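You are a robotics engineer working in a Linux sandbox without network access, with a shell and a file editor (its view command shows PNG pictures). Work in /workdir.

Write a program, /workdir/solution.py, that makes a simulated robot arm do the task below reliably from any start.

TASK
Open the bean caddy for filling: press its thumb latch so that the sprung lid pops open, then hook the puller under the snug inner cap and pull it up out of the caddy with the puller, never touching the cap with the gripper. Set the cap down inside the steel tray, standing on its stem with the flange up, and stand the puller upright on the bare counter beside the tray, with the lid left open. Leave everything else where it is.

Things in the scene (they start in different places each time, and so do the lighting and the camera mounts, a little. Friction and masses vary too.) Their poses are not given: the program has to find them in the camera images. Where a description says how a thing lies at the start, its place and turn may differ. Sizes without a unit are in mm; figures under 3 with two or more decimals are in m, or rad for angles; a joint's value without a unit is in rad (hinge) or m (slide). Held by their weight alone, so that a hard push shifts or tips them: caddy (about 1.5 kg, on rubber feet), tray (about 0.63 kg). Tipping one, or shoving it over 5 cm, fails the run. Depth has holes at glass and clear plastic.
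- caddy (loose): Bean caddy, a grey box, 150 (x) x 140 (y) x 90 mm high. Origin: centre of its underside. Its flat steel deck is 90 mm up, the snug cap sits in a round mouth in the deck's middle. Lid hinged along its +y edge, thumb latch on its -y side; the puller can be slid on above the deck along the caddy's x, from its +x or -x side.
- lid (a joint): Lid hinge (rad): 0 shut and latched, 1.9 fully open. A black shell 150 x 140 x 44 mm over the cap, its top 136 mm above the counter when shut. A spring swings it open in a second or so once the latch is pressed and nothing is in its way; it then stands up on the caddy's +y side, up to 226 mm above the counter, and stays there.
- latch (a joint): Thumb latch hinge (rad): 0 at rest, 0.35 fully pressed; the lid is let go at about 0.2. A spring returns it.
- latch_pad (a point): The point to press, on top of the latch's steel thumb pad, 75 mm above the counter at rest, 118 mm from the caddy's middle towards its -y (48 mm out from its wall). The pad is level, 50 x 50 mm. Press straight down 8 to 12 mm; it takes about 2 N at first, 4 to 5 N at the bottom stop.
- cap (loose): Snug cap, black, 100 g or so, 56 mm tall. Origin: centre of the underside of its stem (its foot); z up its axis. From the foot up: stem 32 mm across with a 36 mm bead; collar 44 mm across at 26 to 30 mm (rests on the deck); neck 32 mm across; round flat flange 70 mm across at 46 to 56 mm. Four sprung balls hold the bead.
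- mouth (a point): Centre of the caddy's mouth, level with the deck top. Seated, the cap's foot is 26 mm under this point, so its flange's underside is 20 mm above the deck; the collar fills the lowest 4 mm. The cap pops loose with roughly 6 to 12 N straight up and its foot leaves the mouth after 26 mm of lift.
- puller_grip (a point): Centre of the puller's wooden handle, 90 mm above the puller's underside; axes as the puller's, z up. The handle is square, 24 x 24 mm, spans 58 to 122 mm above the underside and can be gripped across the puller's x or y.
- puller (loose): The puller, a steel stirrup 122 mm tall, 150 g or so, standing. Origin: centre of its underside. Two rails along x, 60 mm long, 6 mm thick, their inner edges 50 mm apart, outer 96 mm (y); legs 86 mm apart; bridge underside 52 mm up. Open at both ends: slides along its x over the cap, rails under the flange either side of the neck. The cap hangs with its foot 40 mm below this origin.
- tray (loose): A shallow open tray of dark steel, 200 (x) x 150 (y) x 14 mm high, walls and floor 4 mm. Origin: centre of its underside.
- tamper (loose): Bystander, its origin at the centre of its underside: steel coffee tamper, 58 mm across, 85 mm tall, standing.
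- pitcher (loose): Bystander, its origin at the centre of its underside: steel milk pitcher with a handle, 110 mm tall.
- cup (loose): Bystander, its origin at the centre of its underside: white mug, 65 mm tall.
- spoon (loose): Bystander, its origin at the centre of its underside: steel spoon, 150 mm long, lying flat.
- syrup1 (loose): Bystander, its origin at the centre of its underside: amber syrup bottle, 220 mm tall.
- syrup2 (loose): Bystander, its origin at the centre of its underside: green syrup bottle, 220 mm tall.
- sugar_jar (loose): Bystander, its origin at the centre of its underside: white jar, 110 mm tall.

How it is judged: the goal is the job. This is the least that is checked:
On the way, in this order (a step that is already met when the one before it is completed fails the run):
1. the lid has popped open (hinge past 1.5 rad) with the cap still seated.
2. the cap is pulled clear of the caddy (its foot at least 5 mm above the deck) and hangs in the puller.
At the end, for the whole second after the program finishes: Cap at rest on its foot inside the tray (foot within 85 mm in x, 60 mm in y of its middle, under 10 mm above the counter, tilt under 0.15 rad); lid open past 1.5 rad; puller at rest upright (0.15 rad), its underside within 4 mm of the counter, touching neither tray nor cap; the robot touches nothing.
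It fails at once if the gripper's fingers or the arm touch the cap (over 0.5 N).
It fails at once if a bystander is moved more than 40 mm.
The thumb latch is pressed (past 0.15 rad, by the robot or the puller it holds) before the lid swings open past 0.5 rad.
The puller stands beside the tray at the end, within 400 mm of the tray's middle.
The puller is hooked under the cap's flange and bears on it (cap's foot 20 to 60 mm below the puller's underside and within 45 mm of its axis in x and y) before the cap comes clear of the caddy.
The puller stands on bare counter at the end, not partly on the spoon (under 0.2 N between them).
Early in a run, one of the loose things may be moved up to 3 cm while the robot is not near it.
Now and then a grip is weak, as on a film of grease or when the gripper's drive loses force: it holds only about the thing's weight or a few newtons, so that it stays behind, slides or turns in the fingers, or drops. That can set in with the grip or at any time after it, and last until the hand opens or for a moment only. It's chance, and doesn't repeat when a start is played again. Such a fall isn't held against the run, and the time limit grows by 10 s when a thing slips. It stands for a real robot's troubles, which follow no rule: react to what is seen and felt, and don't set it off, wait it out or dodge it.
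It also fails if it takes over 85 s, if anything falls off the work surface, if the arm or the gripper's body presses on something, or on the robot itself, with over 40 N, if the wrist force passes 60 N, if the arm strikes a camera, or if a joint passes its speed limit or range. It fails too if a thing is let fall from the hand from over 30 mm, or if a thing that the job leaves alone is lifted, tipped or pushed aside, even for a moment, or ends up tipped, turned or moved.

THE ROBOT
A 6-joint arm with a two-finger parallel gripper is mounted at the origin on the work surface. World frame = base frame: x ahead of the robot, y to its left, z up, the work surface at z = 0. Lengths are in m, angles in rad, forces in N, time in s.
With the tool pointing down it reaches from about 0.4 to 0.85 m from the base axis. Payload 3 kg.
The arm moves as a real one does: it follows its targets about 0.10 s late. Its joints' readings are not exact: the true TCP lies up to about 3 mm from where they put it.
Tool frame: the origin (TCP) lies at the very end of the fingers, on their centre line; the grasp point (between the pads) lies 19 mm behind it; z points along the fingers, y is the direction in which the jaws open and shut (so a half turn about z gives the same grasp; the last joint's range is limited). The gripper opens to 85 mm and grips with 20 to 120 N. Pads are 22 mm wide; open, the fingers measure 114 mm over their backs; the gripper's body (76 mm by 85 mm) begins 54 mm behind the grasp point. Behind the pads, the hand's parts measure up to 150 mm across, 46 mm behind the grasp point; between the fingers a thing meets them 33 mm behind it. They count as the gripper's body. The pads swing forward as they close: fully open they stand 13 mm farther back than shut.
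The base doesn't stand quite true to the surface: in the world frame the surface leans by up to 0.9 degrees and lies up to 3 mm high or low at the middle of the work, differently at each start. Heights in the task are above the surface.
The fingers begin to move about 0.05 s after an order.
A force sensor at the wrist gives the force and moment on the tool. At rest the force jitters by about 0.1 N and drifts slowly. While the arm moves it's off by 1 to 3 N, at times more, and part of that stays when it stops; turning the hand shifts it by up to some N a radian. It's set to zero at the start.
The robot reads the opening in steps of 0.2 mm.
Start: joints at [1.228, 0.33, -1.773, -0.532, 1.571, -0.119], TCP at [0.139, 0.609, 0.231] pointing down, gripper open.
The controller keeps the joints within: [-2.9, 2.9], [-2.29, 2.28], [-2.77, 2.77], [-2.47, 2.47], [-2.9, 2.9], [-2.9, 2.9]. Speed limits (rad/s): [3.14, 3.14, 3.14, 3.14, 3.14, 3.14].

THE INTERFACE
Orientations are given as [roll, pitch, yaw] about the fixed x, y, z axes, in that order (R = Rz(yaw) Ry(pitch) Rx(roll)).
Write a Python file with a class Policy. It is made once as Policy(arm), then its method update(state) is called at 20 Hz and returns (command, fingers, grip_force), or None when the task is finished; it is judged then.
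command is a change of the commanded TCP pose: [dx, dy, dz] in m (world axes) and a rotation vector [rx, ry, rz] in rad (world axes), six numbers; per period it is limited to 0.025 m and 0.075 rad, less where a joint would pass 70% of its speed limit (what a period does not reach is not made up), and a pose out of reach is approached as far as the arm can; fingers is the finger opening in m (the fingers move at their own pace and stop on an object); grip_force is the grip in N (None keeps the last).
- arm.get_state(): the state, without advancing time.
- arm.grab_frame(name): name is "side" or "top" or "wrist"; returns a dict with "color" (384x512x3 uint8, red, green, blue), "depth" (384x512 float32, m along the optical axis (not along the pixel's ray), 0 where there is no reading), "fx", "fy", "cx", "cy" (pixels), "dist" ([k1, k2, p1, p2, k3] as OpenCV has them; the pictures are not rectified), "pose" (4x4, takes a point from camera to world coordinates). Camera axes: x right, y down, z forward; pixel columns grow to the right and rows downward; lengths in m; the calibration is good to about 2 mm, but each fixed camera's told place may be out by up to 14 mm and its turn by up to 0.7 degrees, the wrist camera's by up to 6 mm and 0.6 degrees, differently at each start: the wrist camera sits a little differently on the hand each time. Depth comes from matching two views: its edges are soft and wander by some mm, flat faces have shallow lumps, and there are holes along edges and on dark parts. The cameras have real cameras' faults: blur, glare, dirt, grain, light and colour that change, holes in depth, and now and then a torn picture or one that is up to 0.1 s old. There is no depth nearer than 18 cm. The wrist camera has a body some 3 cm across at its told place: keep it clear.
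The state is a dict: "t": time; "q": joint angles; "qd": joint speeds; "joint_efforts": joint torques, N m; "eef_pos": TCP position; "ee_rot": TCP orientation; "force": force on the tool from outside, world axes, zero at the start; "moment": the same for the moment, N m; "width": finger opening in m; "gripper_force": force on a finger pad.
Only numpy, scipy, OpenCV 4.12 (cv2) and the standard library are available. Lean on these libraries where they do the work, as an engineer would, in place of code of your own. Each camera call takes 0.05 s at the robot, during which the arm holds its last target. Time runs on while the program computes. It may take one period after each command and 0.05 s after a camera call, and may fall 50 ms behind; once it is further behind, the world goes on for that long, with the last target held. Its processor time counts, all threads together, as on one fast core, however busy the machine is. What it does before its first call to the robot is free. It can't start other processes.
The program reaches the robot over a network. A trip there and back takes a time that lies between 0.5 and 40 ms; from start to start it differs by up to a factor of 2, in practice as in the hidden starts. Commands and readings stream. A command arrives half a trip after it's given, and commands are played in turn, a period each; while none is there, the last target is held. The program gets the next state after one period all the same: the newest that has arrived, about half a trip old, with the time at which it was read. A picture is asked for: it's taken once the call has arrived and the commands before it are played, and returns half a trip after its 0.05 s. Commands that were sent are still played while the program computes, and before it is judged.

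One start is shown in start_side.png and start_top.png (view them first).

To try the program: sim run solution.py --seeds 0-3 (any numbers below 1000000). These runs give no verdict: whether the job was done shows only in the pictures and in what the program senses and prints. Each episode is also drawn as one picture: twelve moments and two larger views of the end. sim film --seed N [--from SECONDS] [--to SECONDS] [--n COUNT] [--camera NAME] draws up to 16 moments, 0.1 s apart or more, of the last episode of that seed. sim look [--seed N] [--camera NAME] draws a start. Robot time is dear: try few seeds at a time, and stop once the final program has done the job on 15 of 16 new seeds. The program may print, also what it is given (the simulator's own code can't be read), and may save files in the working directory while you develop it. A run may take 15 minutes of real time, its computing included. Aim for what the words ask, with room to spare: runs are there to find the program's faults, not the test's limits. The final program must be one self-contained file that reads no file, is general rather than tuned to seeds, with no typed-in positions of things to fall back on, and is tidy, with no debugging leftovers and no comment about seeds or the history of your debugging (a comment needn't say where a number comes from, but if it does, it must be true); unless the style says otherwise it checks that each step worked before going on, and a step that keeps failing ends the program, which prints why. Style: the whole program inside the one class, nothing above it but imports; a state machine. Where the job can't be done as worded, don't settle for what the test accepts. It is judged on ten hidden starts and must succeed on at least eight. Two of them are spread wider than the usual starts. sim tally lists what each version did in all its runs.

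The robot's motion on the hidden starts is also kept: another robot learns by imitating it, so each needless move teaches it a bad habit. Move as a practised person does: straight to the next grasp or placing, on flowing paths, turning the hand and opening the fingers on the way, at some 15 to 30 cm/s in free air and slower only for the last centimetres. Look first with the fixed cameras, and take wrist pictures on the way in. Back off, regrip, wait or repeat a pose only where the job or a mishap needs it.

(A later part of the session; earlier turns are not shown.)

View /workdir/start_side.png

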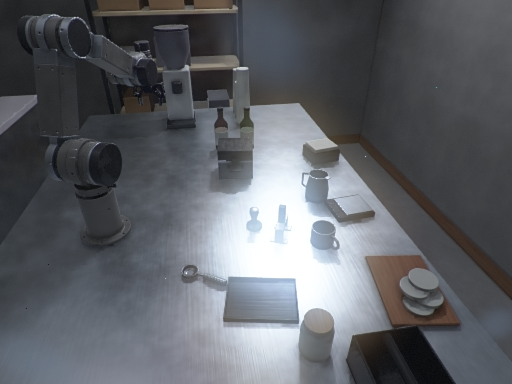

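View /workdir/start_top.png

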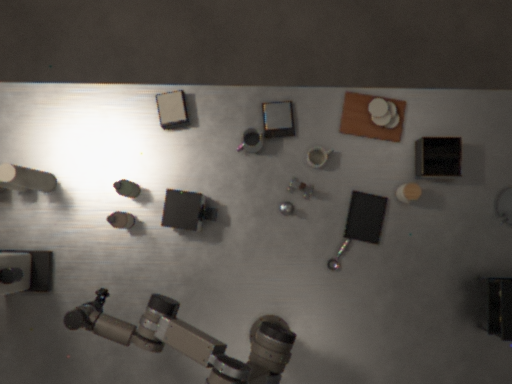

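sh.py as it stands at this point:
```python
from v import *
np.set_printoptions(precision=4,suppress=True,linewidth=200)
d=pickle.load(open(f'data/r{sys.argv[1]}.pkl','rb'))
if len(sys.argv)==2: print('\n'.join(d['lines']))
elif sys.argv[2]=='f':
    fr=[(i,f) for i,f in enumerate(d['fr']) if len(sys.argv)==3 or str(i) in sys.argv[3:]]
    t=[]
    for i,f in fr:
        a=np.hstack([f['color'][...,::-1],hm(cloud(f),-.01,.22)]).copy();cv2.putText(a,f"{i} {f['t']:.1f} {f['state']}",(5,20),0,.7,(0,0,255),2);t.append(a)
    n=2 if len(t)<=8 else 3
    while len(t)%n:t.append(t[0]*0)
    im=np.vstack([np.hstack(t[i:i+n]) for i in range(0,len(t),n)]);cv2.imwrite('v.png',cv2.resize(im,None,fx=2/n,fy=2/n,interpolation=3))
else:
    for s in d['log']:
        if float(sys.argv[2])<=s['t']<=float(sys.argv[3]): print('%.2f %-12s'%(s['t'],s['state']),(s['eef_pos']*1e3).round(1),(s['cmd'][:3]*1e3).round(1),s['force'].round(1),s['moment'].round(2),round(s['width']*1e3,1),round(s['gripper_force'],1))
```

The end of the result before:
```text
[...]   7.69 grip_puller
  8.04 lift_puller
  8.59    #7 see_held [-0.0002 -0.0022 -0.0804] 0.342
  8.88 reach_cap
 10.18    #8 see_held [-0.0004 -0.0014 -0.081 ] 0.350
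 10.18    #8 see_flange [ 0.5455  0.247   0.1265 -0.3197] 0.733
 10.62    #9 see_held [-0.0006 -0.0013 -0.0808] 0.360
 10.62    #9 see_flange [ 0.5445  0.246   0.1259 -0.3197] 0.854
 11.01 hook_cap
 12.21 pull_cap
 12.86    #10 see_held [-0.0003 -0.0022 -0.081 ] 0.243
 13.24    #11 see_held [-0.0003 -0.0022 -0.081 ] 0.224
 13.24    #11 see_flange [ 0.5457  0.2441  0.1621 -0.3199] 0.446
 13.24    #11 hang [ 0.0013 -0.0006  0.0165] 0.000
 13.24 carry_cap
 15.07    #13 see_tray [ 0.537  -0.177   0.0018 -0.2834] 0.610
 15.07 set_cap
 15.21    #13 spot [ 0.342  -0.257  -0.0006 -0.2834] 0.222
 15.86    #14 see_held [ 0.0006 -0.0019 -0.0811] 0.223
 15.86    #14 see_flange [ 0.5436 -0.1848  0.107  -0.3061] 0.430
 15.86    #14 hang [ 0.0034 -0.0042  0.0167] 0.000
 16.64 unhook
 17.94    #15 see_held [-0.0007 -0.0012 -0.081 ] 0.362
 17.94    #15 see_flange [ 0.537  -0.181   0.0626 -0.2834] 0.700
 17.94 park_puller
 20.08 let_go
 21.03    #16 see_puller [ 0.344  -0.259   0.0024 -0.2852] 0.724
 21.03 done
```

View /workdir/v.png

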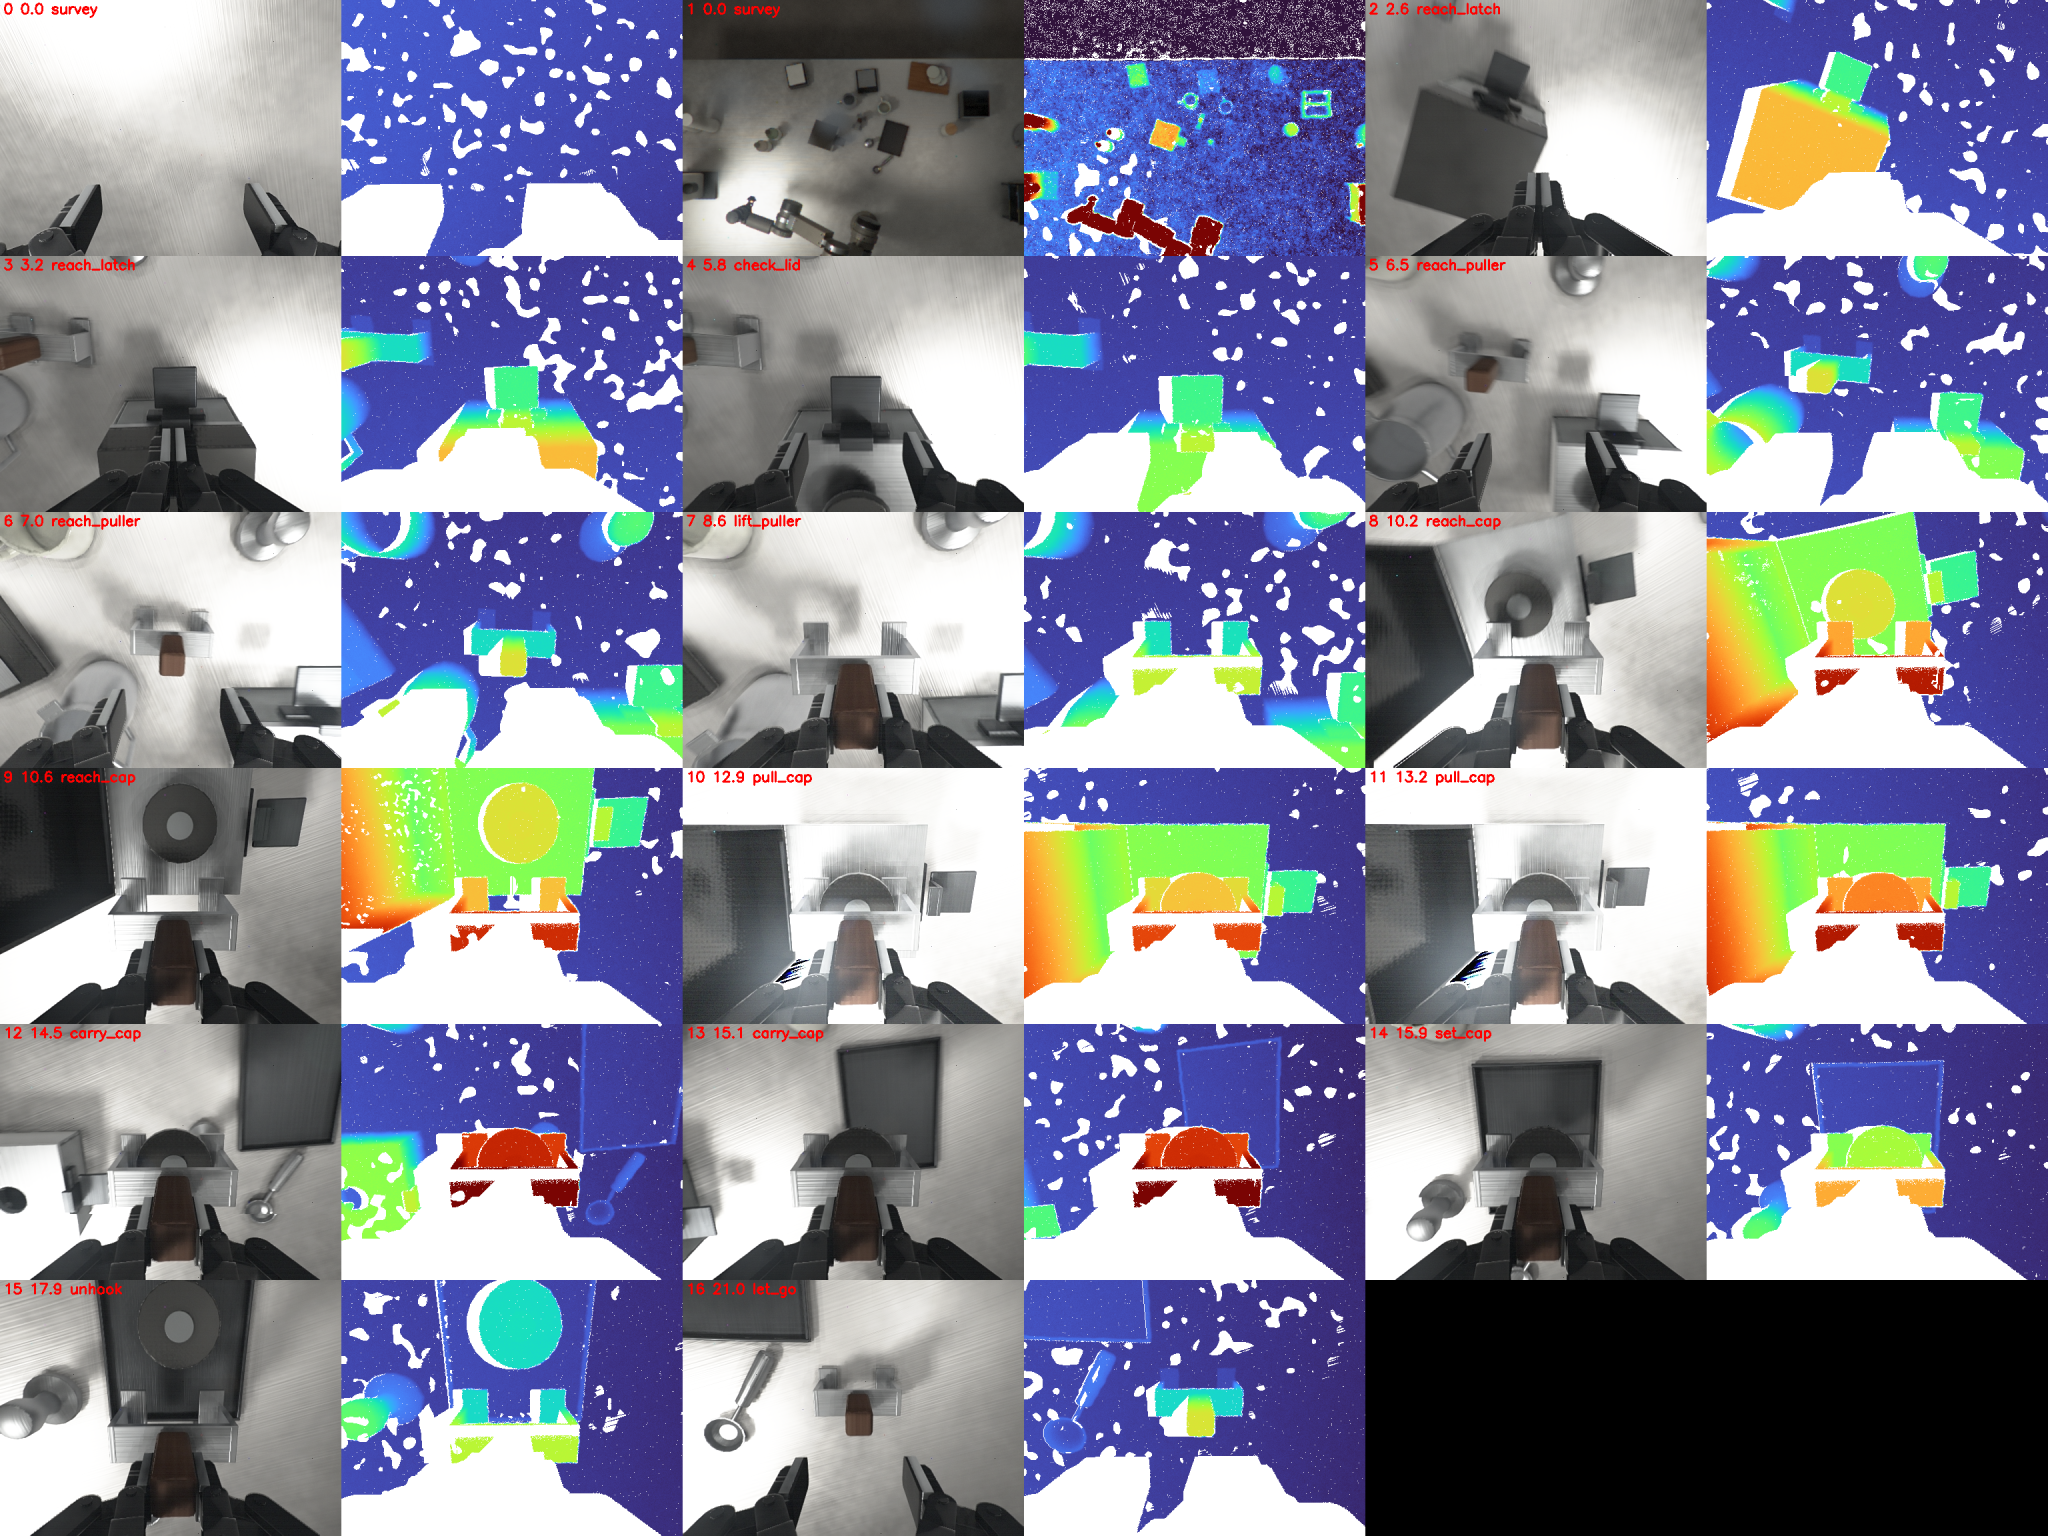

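```bash
cd /workdir; python3 sh.py 0 3.6 5.4; echo; python3 sh.py 0 7.5 8.4; echo;  python3 sh.py 0 11.9 13.5; echo; python3 sh.py 0 15.8 16.9; echo; python3 sh.py 0 19 20.4
```

View /workdir/pics/film_8_0.png

```text
3.63 reach_latch  [512.1 139.4 158.7] [512.5 139.8 125.4] [-1.3 -2.7 -0.7] [-0.09  0.04 -0.04] 0.0 0.0
3.68 reach_latch  [512.7 139.5 150.8] [513.3 139.3 116.6] [-0.7 -2.4  0.4] [-0.08  0.03 -0.02] 0.0 0.0
3.73 reach_latch  [513.3 139.6 142.3] [514.  138.9 108.2] [-0.7 -2.3  0. ] [-0.07  0.03 -0.03] 0.0 0.0
3.78 reach_latch  [513.9 139.7 133.5] [514.6 138.5 101.4] [-0.6 -2.8  0.6] [-0.08  0.   -0.03] 0.0 0.0
3.83 reach_latch  [514.6 139.8 124.7] [514.9 138.3  96.9] [-0.3 -2.6  0.2] [-0.06  0.02 -0.02] 0.0 0.0
3.88 reach_latch  [515.1 139.8 116.3] [515.1 138.2  94.9] [-0.1 -2.5 -0.6] [-0.08  0.02 -0.02] 0.0 0.0
3.93 press_latch  [515.6 139.8 108.9] [515.2 138.2  94.5] [-1.3 -1.9 -1.3] [-0.08  0.04 -0.04] 0.0 0.0
3.98 press_latch  [515.8 139.9 103.4] [515.2 138.2  94.5] [-1.1 -2.2 -0.6] [-0.08  0.02 -0.02] 0.0 0.0
4.03 press_latch  [516.  139.9  99.9] [515.2 138.2  94.5] [-1.  -1.9 -0.4] [-0.07  0.02 -0.02] 0.0 0.0
4.08 press_latch  [515.9 139.9  98.1] [515.2 138.2  94.1] [-0.6 -2.4 -0.4] [-0.07  0.01 -0.02] 0.0 0.0
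4.13 press_latch  [515.8 139.9  97.2] [515.2 138.2  93. ] [-0.5 -2.8 -0.1] [-0.06  0.01 -0.02] 0.0 0.0
4.18 press_latch  [515.7 139.9  96.7] [515.2 138.2  91.5] [-0.6 -2.4 -0.1] [-0.07  0.02 -0.01] 0.0 0.0
4.23 press_latch  [515.6 139.9  96.1] [515.2 138.2  90. ] [-0.5 -2.4  0.2] [-0.06  0.02 -0.01] 0.0 0.0
4.28 press_latch  [515.5 139.8  95. ] [515.2 138.2  88.6] [-0.5 -2.3 -0. ] [-0.08  0.01 -0.03] 0.0 0.0
4.33 press_latch  [515.4 139.8  93.6] [515.2 138.2  87.1] [-0.9 -2.1 -0.2] [-0.06  0.02 -0.03] 0.0 0.0
4.38 press_latch  [515.3 139.5  91.9] [515.2 138.2  85.6] [-1.2 -2.3 -0.4] [-0.07  0.03 -0.03] 0.0 0.0
4.43 press_latch  [515.3 139.1  90.2] [515.2 138.2  84.1] [-0.9 -2.2 -0.2] [-0.07  0.02 -0.03] 0.0 0.0
4.48 press_latch  [515.3 138.9  88.6] [515.2 138.2  82.7] [-0.7 -2.2 -0.2] [-0.07  0.02 -0.02] 0.0 0.0
4.53 press_latch  [515.3 138.7  87. ] [515.2 138.2  81.2] [-0.5 -2.2 -0.2] [-0.09  0.01 -0.02] 0.0 0.0
4.58 press_latch  [515.3 138.6  85.5] [515.2 138.2  79.7] [-0.5 -2.4 -0.1] [-0.08  0.02 -0.01] 0.0 0.0
4.63 press_latch  [515.3 138.5  83.9] [515.2 138.2  78.2] [-0.7 -2.2 -0. ] [-0.08  0.03 -0.01] 0.0 0.0
4.68 press_latch  [515.3 138.4  82.4] [515.2 138.2  76.8] [-1.1 -2.8  0.2] [-0.08  0.03 -0.01] 0.0 0.0
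4.73 press_latch  [515.3 138.4  80.9] [515.2 138.2  75.3] [-0.6 -2.5  0.2] [-0.09  0.03 -0.  ] 0.0 0.0
4.78 press_latch  [515.3 138.4  79.5] [515.2 138.2  73.8] [-0.9 -2.6 -0.2] [-0.07  0.04 -0.02] 0.0 0.0
4.83 press_latch  [515.3 138.4  78.1] [515.2 138.2  73.5] [-2.4 -2.7  3.3] [-0.11  0.35 -0.01] 0.0 1.7
4.88 press_latch  [515.4 138.4  76.7] [515.2 138.2  72.4] [-2.7 -1.8  4.3] [ 0.11  0.41 -0.02] 0.0 2.1
4.93 press_latch  [515.4 138.6  75.4] [515.2 138.2  70.9] [-2.1 -0.4  4.6] [ 0.19  0.3  -0.01] 0.0 2.4
4.98 press_latch  [515.5 138.6  74.5] [515.2 138.2  69.5] [-2.2  0.6  5.8] [ 0.56  0.35 -0.  ] 0.0 2.6
5.03 check_lid    [515.6 138.6  73.7] [515.2 138.2  70. ] [-2.7  1.9  6.7] [0.82 0.4  0.01] 0.0 2.9
5.08 check_lid    [515.7 138.6  72.6] [515.2 138.2  72.1] [-2.5  1.6  7.6] [ 0.81  0.35 -0.  ] 0.0 3.2
5.13 check_lid    [515.8 138.6  71.6] [515.2 138.2  76.6] [-0.7 -2.6  6.7] [-0.01 -0.07 -0.03] 1.4 3.4
5.18 check_lid    [515.9 138.3  71.3] [515.2 138.2  83.6] [ 0.1 -5.6  7.9] [-0.6  -0.13 -0.03] 8.2 3.9
5.23 check_lid    [515.9 138.2  71.5] [515.2 138.2  92.2] [-0.7 -5.9  3.2] [-0.67 -0.09 -0.01] 15.7 2.9
5.28 check_lid    [515.7 138.1  73.8] [515.2 138.2 101.2] [ 1.3 -4.7  2.6] [-0.44 -0.28 -0.03] 23.3 1.9
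5.33 check_lid    [514.3 137.9  77.9] [515.2 138.2 110.3] [-0.1 -2.4 -0.7] [-0.09 -0.07 -0.02] 30.8 0.3
5.38 check_lid    [512.5 137.7  83.7] [515.2 138.2 119.4] [-0.6 -1.9 -0.4] [-0.07  0.01 -0.02] 38.2 0.0

7.54 reach_puller [648.8  45.8 122.8] [648.   46.2  90.9] [-0.5 -1.7 -0.3] [-0.07  0.02 -0.02] 60.0 0.0
7.59 reach_puller [648.7  45.8 113.3] [648.   46.1  86.2] [-0.7 -2.2 -0.4] [-0.07  0.03 -0.03] 60.0 0.0
7.64 reach_puller [648.6  45.8 104.1] [648.  46.  84.] [-0.9 -2.5 -0.7] [-0.07  0.02 -0.02] 60.0 0.0
7.69 grip_puller  [648.5  45.8  96.1] [648.   46.   83.5] [-1.2 -2.  -0.6] [-0.08  0.01 -0.02] 60.0 0.0
7.74 grip_puller  [648.3  45.8  90.1] [648.   46.   83.5] [-1.  -1.9 -1. ] [-0.07  0.01 -0.02] 60.0 0.0
7.79 grip_puller  [648.2  45.8  86.5] [648.   46.   83.5] [-0.6 -1.9 -1. ] [-0.07  0.02 -0.02] 58.6 0.0
7.84 grip_puller  [648.2  45.8  84.9] [648.   46.   83.5] [-0.6 -2.3 -0.4] [-0.07  0.02 -0.02] 51.7 0.0
7.89 grip_puller  [648.3  45.8  84.5] [648.   46.   83.5] [-0.5 -2.3 -0. ] [-0.08  0.01 -0.02] 44.3 0.0
7.94 grip_puller  [648.4  45.8  84.5] [648.   46.   83.5] [-0.6 -2.2  0.1] [-0.08  0.01 -0.02] 36.8 0.0
7.99 grip_puller  [648.4  45.8  84.5] [648.   46.   83.5] [-0.6 -2.4  0. ] [-0.08  0.02 -0.02] 29.2 0.0
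8.04 lift_puller  [648.5  45.8  84.7] [648.  46.  84.] [-0.9 -1.3  7.5] [ 0.17  0.56 -0.02] 23.1 78.6
8.09 lift_puller  [648.6  45.8  84.7] [648.   46.   86.1] [-1.4 -1.9  5.4] [ 0.07  0.54 -0.02] 23.1 78.0
8.14 lift_puller  [648.6  45.8  84.7] [648.   46.   90.7] [-1.4 -2.1  5.5] [ 0.07  0.56 -0.03] 23.1 78.0
8.19 lift_puller  [648.6  45.8  84.7] [648.   46.   97.8] [-1.3 -2.   5.5] [ 0.05  0.55 -0.02] 23.1 78.0
8.24 lift_puller  [648.6  45.8  84.7] [648.   46.  106.5] [-1.2 -1.8  2.1] [ 0.08  0.48 -0.03] 23.1 78.0
8.29 lift_puller  [647.9  45.8  86.2] [648.   46.  115.7] [ 0.1 -2.2 -2.9] [-0.07 -0.03 -0.03] 23.1 78.3
8.34 lift_puller  [646.2  45.9  90.2] [648.   46.  124.9] [-1.  -2.8 -1.9] [-0.06  0.   -0.02] 23.1 78.3
8.39 lift_puller  [644.6  46.   96.3] [648.   46.  134.1] [-2.  -2.5 -2.3] [-0.06  0.12 -0.02] 23.1 78.3

11.91 hook_cap     [526.4 253.6 184.3] [539.7 248.9 183.7] [ 1.4 -1.5 -1.3] [-0.03 -0.04 -0.02] 23.1 78.3
11.96 hook_cap     [530.3 252.3 184.2] [543.  247.8 183.7] [ 1.5 -1.6 -1.9] [-0.04 -0.03 -0.02] 23.1 78.3
12.01 hook_cap     [534.2 251.  184.3] [545.  247.2 183.7] [ 0.8 -1.9 -2.2] [-0.04 -0.03 -0.01] 23.1 78.3
12.06 hook_cap     [538.1 249.7 184.3] [545.5 247.  183.7] [ 1.  -1.1 -2. ] [-0.05 -0.03 -0.01] 23.1 78.3
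12.11 hook_cap     [541.5 248.6 184.2] [545.5 247.  183.7] [ 1.5 -1.7 -1.4] [-0.04 -0.08 -0.01] 23.1 78.3
12.16 hook_cap     [543.9 247.7 184.2] [545.5 247.  183.7] [ 1.6 -1.5 -1.9] [-0.07 -0.08 -0.02] 23.1 78.3
12.21 pull_cap     [545.1 247.3 184.2] [545.5 247.  184.2] [ 1.1 -1.7 -1.6] [-0.05 -0.06 -0.  ] 23.1 78.3
12.26 pull_cap     [545.5 247.1 184.1] [545.5 247.  185.7] [ 1.  -1.2 -1.7] [-0.05 -0.04 -0.01] 23.1 78.3
12.31 pull_cap     [545.6 247.1 184.2] [545.5 247.  187.7] [ 0.6 -1.2 -1.5] [-0.02 -0.02 -0.01] 23.1 78.3
12.36 pull_cap     [545.6 247.1 184.2] [545.5 247.  189.7] [ 0.8 -1.2 -1.8] [-0.03 -0.02 -0.01] 23.1 78.3
12.41 pull_cap     [545.4 247.1 184. ] [545.5 247.  191.7] [ 0.4 -1.2 -1.7] [-0.05 -0.03 -0.02] 23.1 78.3
12.46 pull_cap     [545.1 247.  183.8] [545.5 247.  193.7] [ 0.8 -1.  -2.8] [-0.03 -0.05 -0.01] 23.1 78.3
12.51 pull_cap     [544.8 246.9 184.9] [545.5 247.  195.7] [ 0.9 -0.9 -2.5] [-0.03 -0.03 -0.01] 23.1 78.3
12.56 pull_cap     [545.  247.  187.3] [545.5 247.  197.7] [ 0.9 -0.8 -1.9] [-0.04 -0.04 -0.03] 23.1 78.3
12.61 pull_cap     [545.2 247.  190.1] [545.5 247.  199.7] [ 0.9 -1.  -2.2] [-0.02 -0.06 -0.02] 23.1 78.3
12.66 pull_cap     [545.2 247.  192.6] [545.5 247.  201.7] [ 2.3 -0.7 -9.6] [ 0.3 -0.4 -0. ] 23.1 78.7
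12.71 pull_cap     [544.8 246.8 194.3] [545.5 247.  203.7] [  1.9  -1.5 -10. ] [ 0.08 -0.36 -0.02] 23.1 79.3
12.76 pull_cap     [544.9 246.9 196.9] [545.5 247.  205.7] [-0.2 -1.4 -6.1] [-0.03  0.26 -0.02] 23.1 79.7
12.81 pull_cap     [545.2 247.  199.7] [545.5 247.  207.2] [ 1.  -1.1 -6.6] [-0.04 -0.   -0.01] 23.1 79.7
12.86 pull_cap     [545.5 247.1 202.4] [545.5 247.  208.2] [ 0.6 -1.7 -2.7] [-0.08  0.02 -0.03] 23.1 80.0
12.99 pull_cap     [545.9 247.2 207.6] [545.5 247.  210.4] [ 1.  -1.9 -2.2] [-0.05 -0.03 -0.02] 23.1 80.0
13.04 pull_cap     [545.8 247.2 207.9] [545.5 247.1 215.2] [ 1.2 -1.7 -2.7] [-0.04 -0.03 -0.02] 23.1 80.0
13.09 pull_cap     [545.6 247.1 208.5] [545.5 247.3 222.6] [ 1.1 -1.4 -3.3] [-0.04 -0.02 -0.01] 23.1 80.0
13.14 pull_cap     [545.5 247.1 210.2] [545.5 247.4 231.7] [ 1.1 -1.9 -3.8] [-0.04 -0.03 -0.02] 23.1 80.0
13.19 pull_cap     [545.5 247.1 213.8] [545.5 247.6 241.3] [ 0.9 -1.3 -3.9] [-0.04 -0.02 -0.01] 23.1 80.0
13.24 carry_cap    [545.5 247.1 219.9] [545.5 247.5 250.4] [ 0.7 -1.4 -4.4] [-0.04 -0.01 -0.01] 23.1 80.0
13.38 carry_cap    [546.3 247.3 240.7] [545.5 246.3 257.7] [ 1.2 -1.3 -0.9] [-0.03 -0.04 -0.01] 23.1 80.0
13.43 carry_cap    [546.1 247.3 242.8] [545.5 243.3 262.4] [ 0.6 -1.  -4.2] [-0.03 -0.06 -0.01] 23.1 80.0
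13.48 carry_cap    [545.5 247.1 247.2] [545.4 237.7 264.5] [ 0.1 -1.  -4.2] [-0.03  0.01 -0.02] 23.1 80.0

15.81 set_cap      [ 542.  -178.   186.5] [ 538.1 -175.2  152. ] [ 0.8 -1.5 -2.3] [-0.02 -0.02 -0.01] 23.1 80.3
15.86 set_cap      [ 541.7 -177.9  177.3] [ 538.  -175.   146.8] [ 1.2 -1.  -3.2] [-0.01 -0.01 -0.01] 23.1 80.3
15.99 set_cap      [ 540.8 -177.4  158.5] [ 537.8 -175.   142.8] [ 0.6 -1.4 -4. ] [-0.02 -0.03 -0.02] 23.1 80.3
16.04 set_cap      [ 540.5 -177.3  156. ] [ 537.7 -175.   139.9] [ 1.2 -1.8 -1.5] [-0.03 -0.02 -0.01] 23.1 80.3
16.09 set_cap      [ 540.2 -177.1  152.5] [ 537.6 -175.   137.4] [ 1.4 -1.2 -2. ] [-0.02 -0.04 -0.02] 23.1 80.3
16.14 set_cap      [ 539.6 -176.8  148.1] [ 537.5 -175.   134.9] [ 1.2 -1.4 -3. ] [-0.04 -0.03 -0.02] 23.1 80.3
16.19 set_cap      [ 539.  -176.6  143.9] [ 537.4 -175.   132.4] [ 1.4 -1.6 -3.3] [-0.03 -0.03 -0.02] 23.1 80.3
16.24 set_cap      [ 538.5 -176.3  140.6] [ 537.3 -175.   129.9] [ 1.1 -1.6 -2.8] [-0.02 -0.02 -0.02] 23.1 80.3
16.29 set_cap      [ 538.2 -176.2  137.6] [ 537.2 -175.   127.4] [ 1.  -1.8 -2.7] [-0.02 -0.02 -0.02] 23.1 80.3
16.34 set_cap      [ 537.9 -176.1  134.9] [ 537.1 -175.   124.9] [ 0.9 -1.8 -2.5] [-0.03 -0.03 -0.01] 23.1 80.3
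16.39 set_cap      [ 537.7 -176.   132.2] [ 537.1 -175.   122.4] [ 0.4 -1.9 -2.6] [-0.03 -0.02 -0.02] 23.1 80.3
16.44 set_cap      [ 537.5 -175.9  129.5] [ 537.  -175.   120.5] [ 0.5 -1.8 -2.8] [-0.02 -0.05 -0.01] 23.1 80.3
16.49 set_cap      [ 537.3 -175.8  126.9] [ 537.  -175.   119.9] [ 0.9 -1.2 -1.9] [-0.04 -0.02 -0.02] 23.1 80.3
16.54 set_cap      [ 537.3 -175.7  124.5] [ 537.  -175.   119.9] [ 0.9 -1.3 -1.8] [-0.04 -0.04 -0.02] 23.1 80.3
16.59 set_cap      [ 537.1 -175.7  122.4] [ 537.  -175.   119.9] [ 0.7 -1.5 -2.2] [-0.04 -0.03 -0.01] 23.1 80.3
16.64 unhook       [ 537.  -175.6  121.1] [ 536.4 -174.8  119.9] [ 0.8 -1.1 -1.9] [-0.03 -0.02 -0.01] 23.1 80.3
16.69 unhook       [ 536.9 -175.6  120.6] [ 534.4 -174.3  119.9] [ 0.6 -1.1 -1.9] [-0.03 -0.04 -0.02] 23.1 80.3
16.74 unhook       [ 536.9 -175.5  120.5] [ 531.  -173.3  119.9] [ 0.9 -1.3 -1.4] [-0.05 -0.05 -0.02] 23.1 80.3
16.79 unhook       [ 536.3 -175.3  120.1] [ 527.1 -172.1  119.9] [ 1.4 -1.6 -1.4] [-0.07 -0.09 -0.01] 23.1 80.3
16.84 unhook       [ 534.6 -174.5  118.5] [ 523.2 -171.   119.9] [ 2.1 -1.7 -0.8] [-0.08 -0.12 -0.02] 23.1 80.3
16.89 unhook       [ 531.4 -172.9  116.7] [ 519.2 -169.8  119.9] [ 2.4 -2.6  1. ] [-0.42 -0.3  -0.01] 23.1 80.8

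19.03 park_puller  [ 357.5 -243.9  163.7] [ 343.4 -255.7  155.4] [ 0.3 -1.5 -1.4] [-0.08 -0.01 -0.01] 23.1 80.4
19.08 park_puller  [ 351.9 -249.   163.4] [ 343. -256.  148.] [-0.1 -2.  -1.6] [-0.09  0.   -0.01] 23.1 80.4
19.13 park_puller  [ 347.6 -252.9  162.6] [ 343. -256.  139.] [-2.2 -4.  -1.3] [-0.25  0.22 -0.03] 23.1 80.4
19.18 park_puller  [ 345.6 -255.6  160.7] [ 343.  -256.   129.4] [-0.4 -2.   0.6] [-0.1   0.03 -0.02] 23.1 80.4
19.23 park_puller  [ 344.7 -256.9  155.3] [ 343.  -256.   119.9] [-0.2 -1.4 -0. ] [-0.06  0.01 -0.02] 23.1 80.4
19.28 park_puller  [ 344.3 -257.4  147.4] [ 343.  -256.   110.3] [ 0.  -1.4 -1.4] [-0.05 -0.02 -0.  ] 23.1 80.4
19.33 park_puller  [ 344.2 -257.6  138.5] [ 343.  -256.   101.3] [ 0.2 -2.  -2.2] [-0.05 -0.02  0.01] 23.1 80.4
19.38 park_puller  [ 344.3 -257.7  129. ] [ 343.  -256.    93.9] [ 0.7 -1.6 -2. ] [-0.03 -0.04 -0.02] 23.1 80.4
19.43 park_puller  [ 344.3 -257.7  119.4] [ 343.  -256.    89.1] [ 0.6 -1.1 -1.7] [-0.03 -0.03 -0.02] 23.1 80.4
19.48 park_puller  [ 344.3 -257.8  110.3] [ 343.  -256.    86.9] [ 0.4 -1.6 -2.1] [-0.02 -0.02 -0.01] 23.1 80.4
19.53 park_puller  [ 344.3 -257.8  102.4] [ 343.  -256.    86.4] [ 0.8 -1.5 -2.3] [-0.03 -0.04 -0.  ] 23.1 80.4
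19.58 park_puller  [ 344.2 -257.7   96.5] [ 343.  -256.    86.4] [ 1.4 -1.1 -2.8] [-0.02 -0.04 -0.02] 23.1 80.4
19.63 park_puller  [ 344.1 -257.7   92.9] [ 343. -256.   86.] [ 0.7 -0.9 -2.3] [-0.02 -0.02 -0.02] 23.1 80.4
19.68 park_puller  [ 344.  -257.6   91. ] [ 343.  -256.    85.3] [ 0.7 -1.1 -1.9] [-0.03 -0.02 -0.01] 23.1 80.4
19.73 park_puller  [ 343.9 -257.4   90. ] [ 343.  -256.    84.5] [ 0.8 -1.3 -1.2] [-0.04 -0.02 -0.02] 23.1 80.4
19.78 park_puller  [ 343.7 -257.3   89.2] [ 343.  -256.    83.8] [ 1.  -1.3 -1.3] [-0.04 -0.03 -0.01] 23.1 80.4
19.83 park_puller  [ 343.6 -257.1   88.1] [ 343. -256.   83.] [ 0.7 -1.5 -1.6] [-0.05 -0.03 -0.02] 23.1 80.4
19.88 park_puller  [ 343.4 -256.9   87. ] [ 343.  -256.    82.3] [ 0.5 -1.4 -1.7] [-0.03 -0.04 -0.03] 23.1 80.4
19.93 park_puller  [ 343.3 -256.8   85.9] [ 343.  -256.    81.5] [ 0.8 -1.4 -1.5] [-0.03 -0.05 -0.01] 23.1 80.4
19.98 park_puller  [ 343.1 -256.6   84.9] [ 343.  -256.    80.8] [ 0.8 -1.6 -1.4] [-0.04 -0.03 -0.01] 23.1 80.4
20.03 park_puller  [ 343.  -256.5   83.9] [ 343. -256.   80.] [ 0.9 -1.4 -1.5] [-0.03 -0.05 -0.02] 23.1 80.4
20.08 let_go       [ 343.3 -256.8   83.4] [ 343.  -256.    80.3] [-1.1 -0.2 12.1] [ 0.66 -0.03  0.09] 23.1 82.1
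20.13 let_go       [ 343.8 -257.3   83.3] [ 343.  -256.    81.1] [-2.2 -0.  22. ] [ 1.07 -0.03  0.14] 23.1 83.3
20.18 let_go       [ 344.  -257.5   82.9] [ 343.  -256.    82.3] [ 0.4 -2.4  1.1] [-0.13  0.01 -0.02] 24.5 0.0
20.23 let_go       [ 343.5 -257.    82.1] [ 343.  -256.    83.2] [ 0.5 -1.2 -0.4] [-0.03 -0.01  0.  ] 31.4 0.0
20.28 let_go       [ 343.5 -256.9   82.1] [ 343.  -256.    83.9] [ 0.7 -1.6  0.1] [-0.04 -0.03 -0.01] 38.8 0.0
20.33 let_go       [ 343.2 -256.7   81.9] [ 343.  -256.    85.9] [ 1.2 -1.5  0.1] [-0.06 -0.06 -0.01] 46.3 0.0
20.38 let_go       [ 342.7 -256.1   81.8] [ 342.9 -256.1   90.3] [ 0.9 -1.5 -0.3] [-0.04 -0.04 -0.01] 53.7 0.0
```

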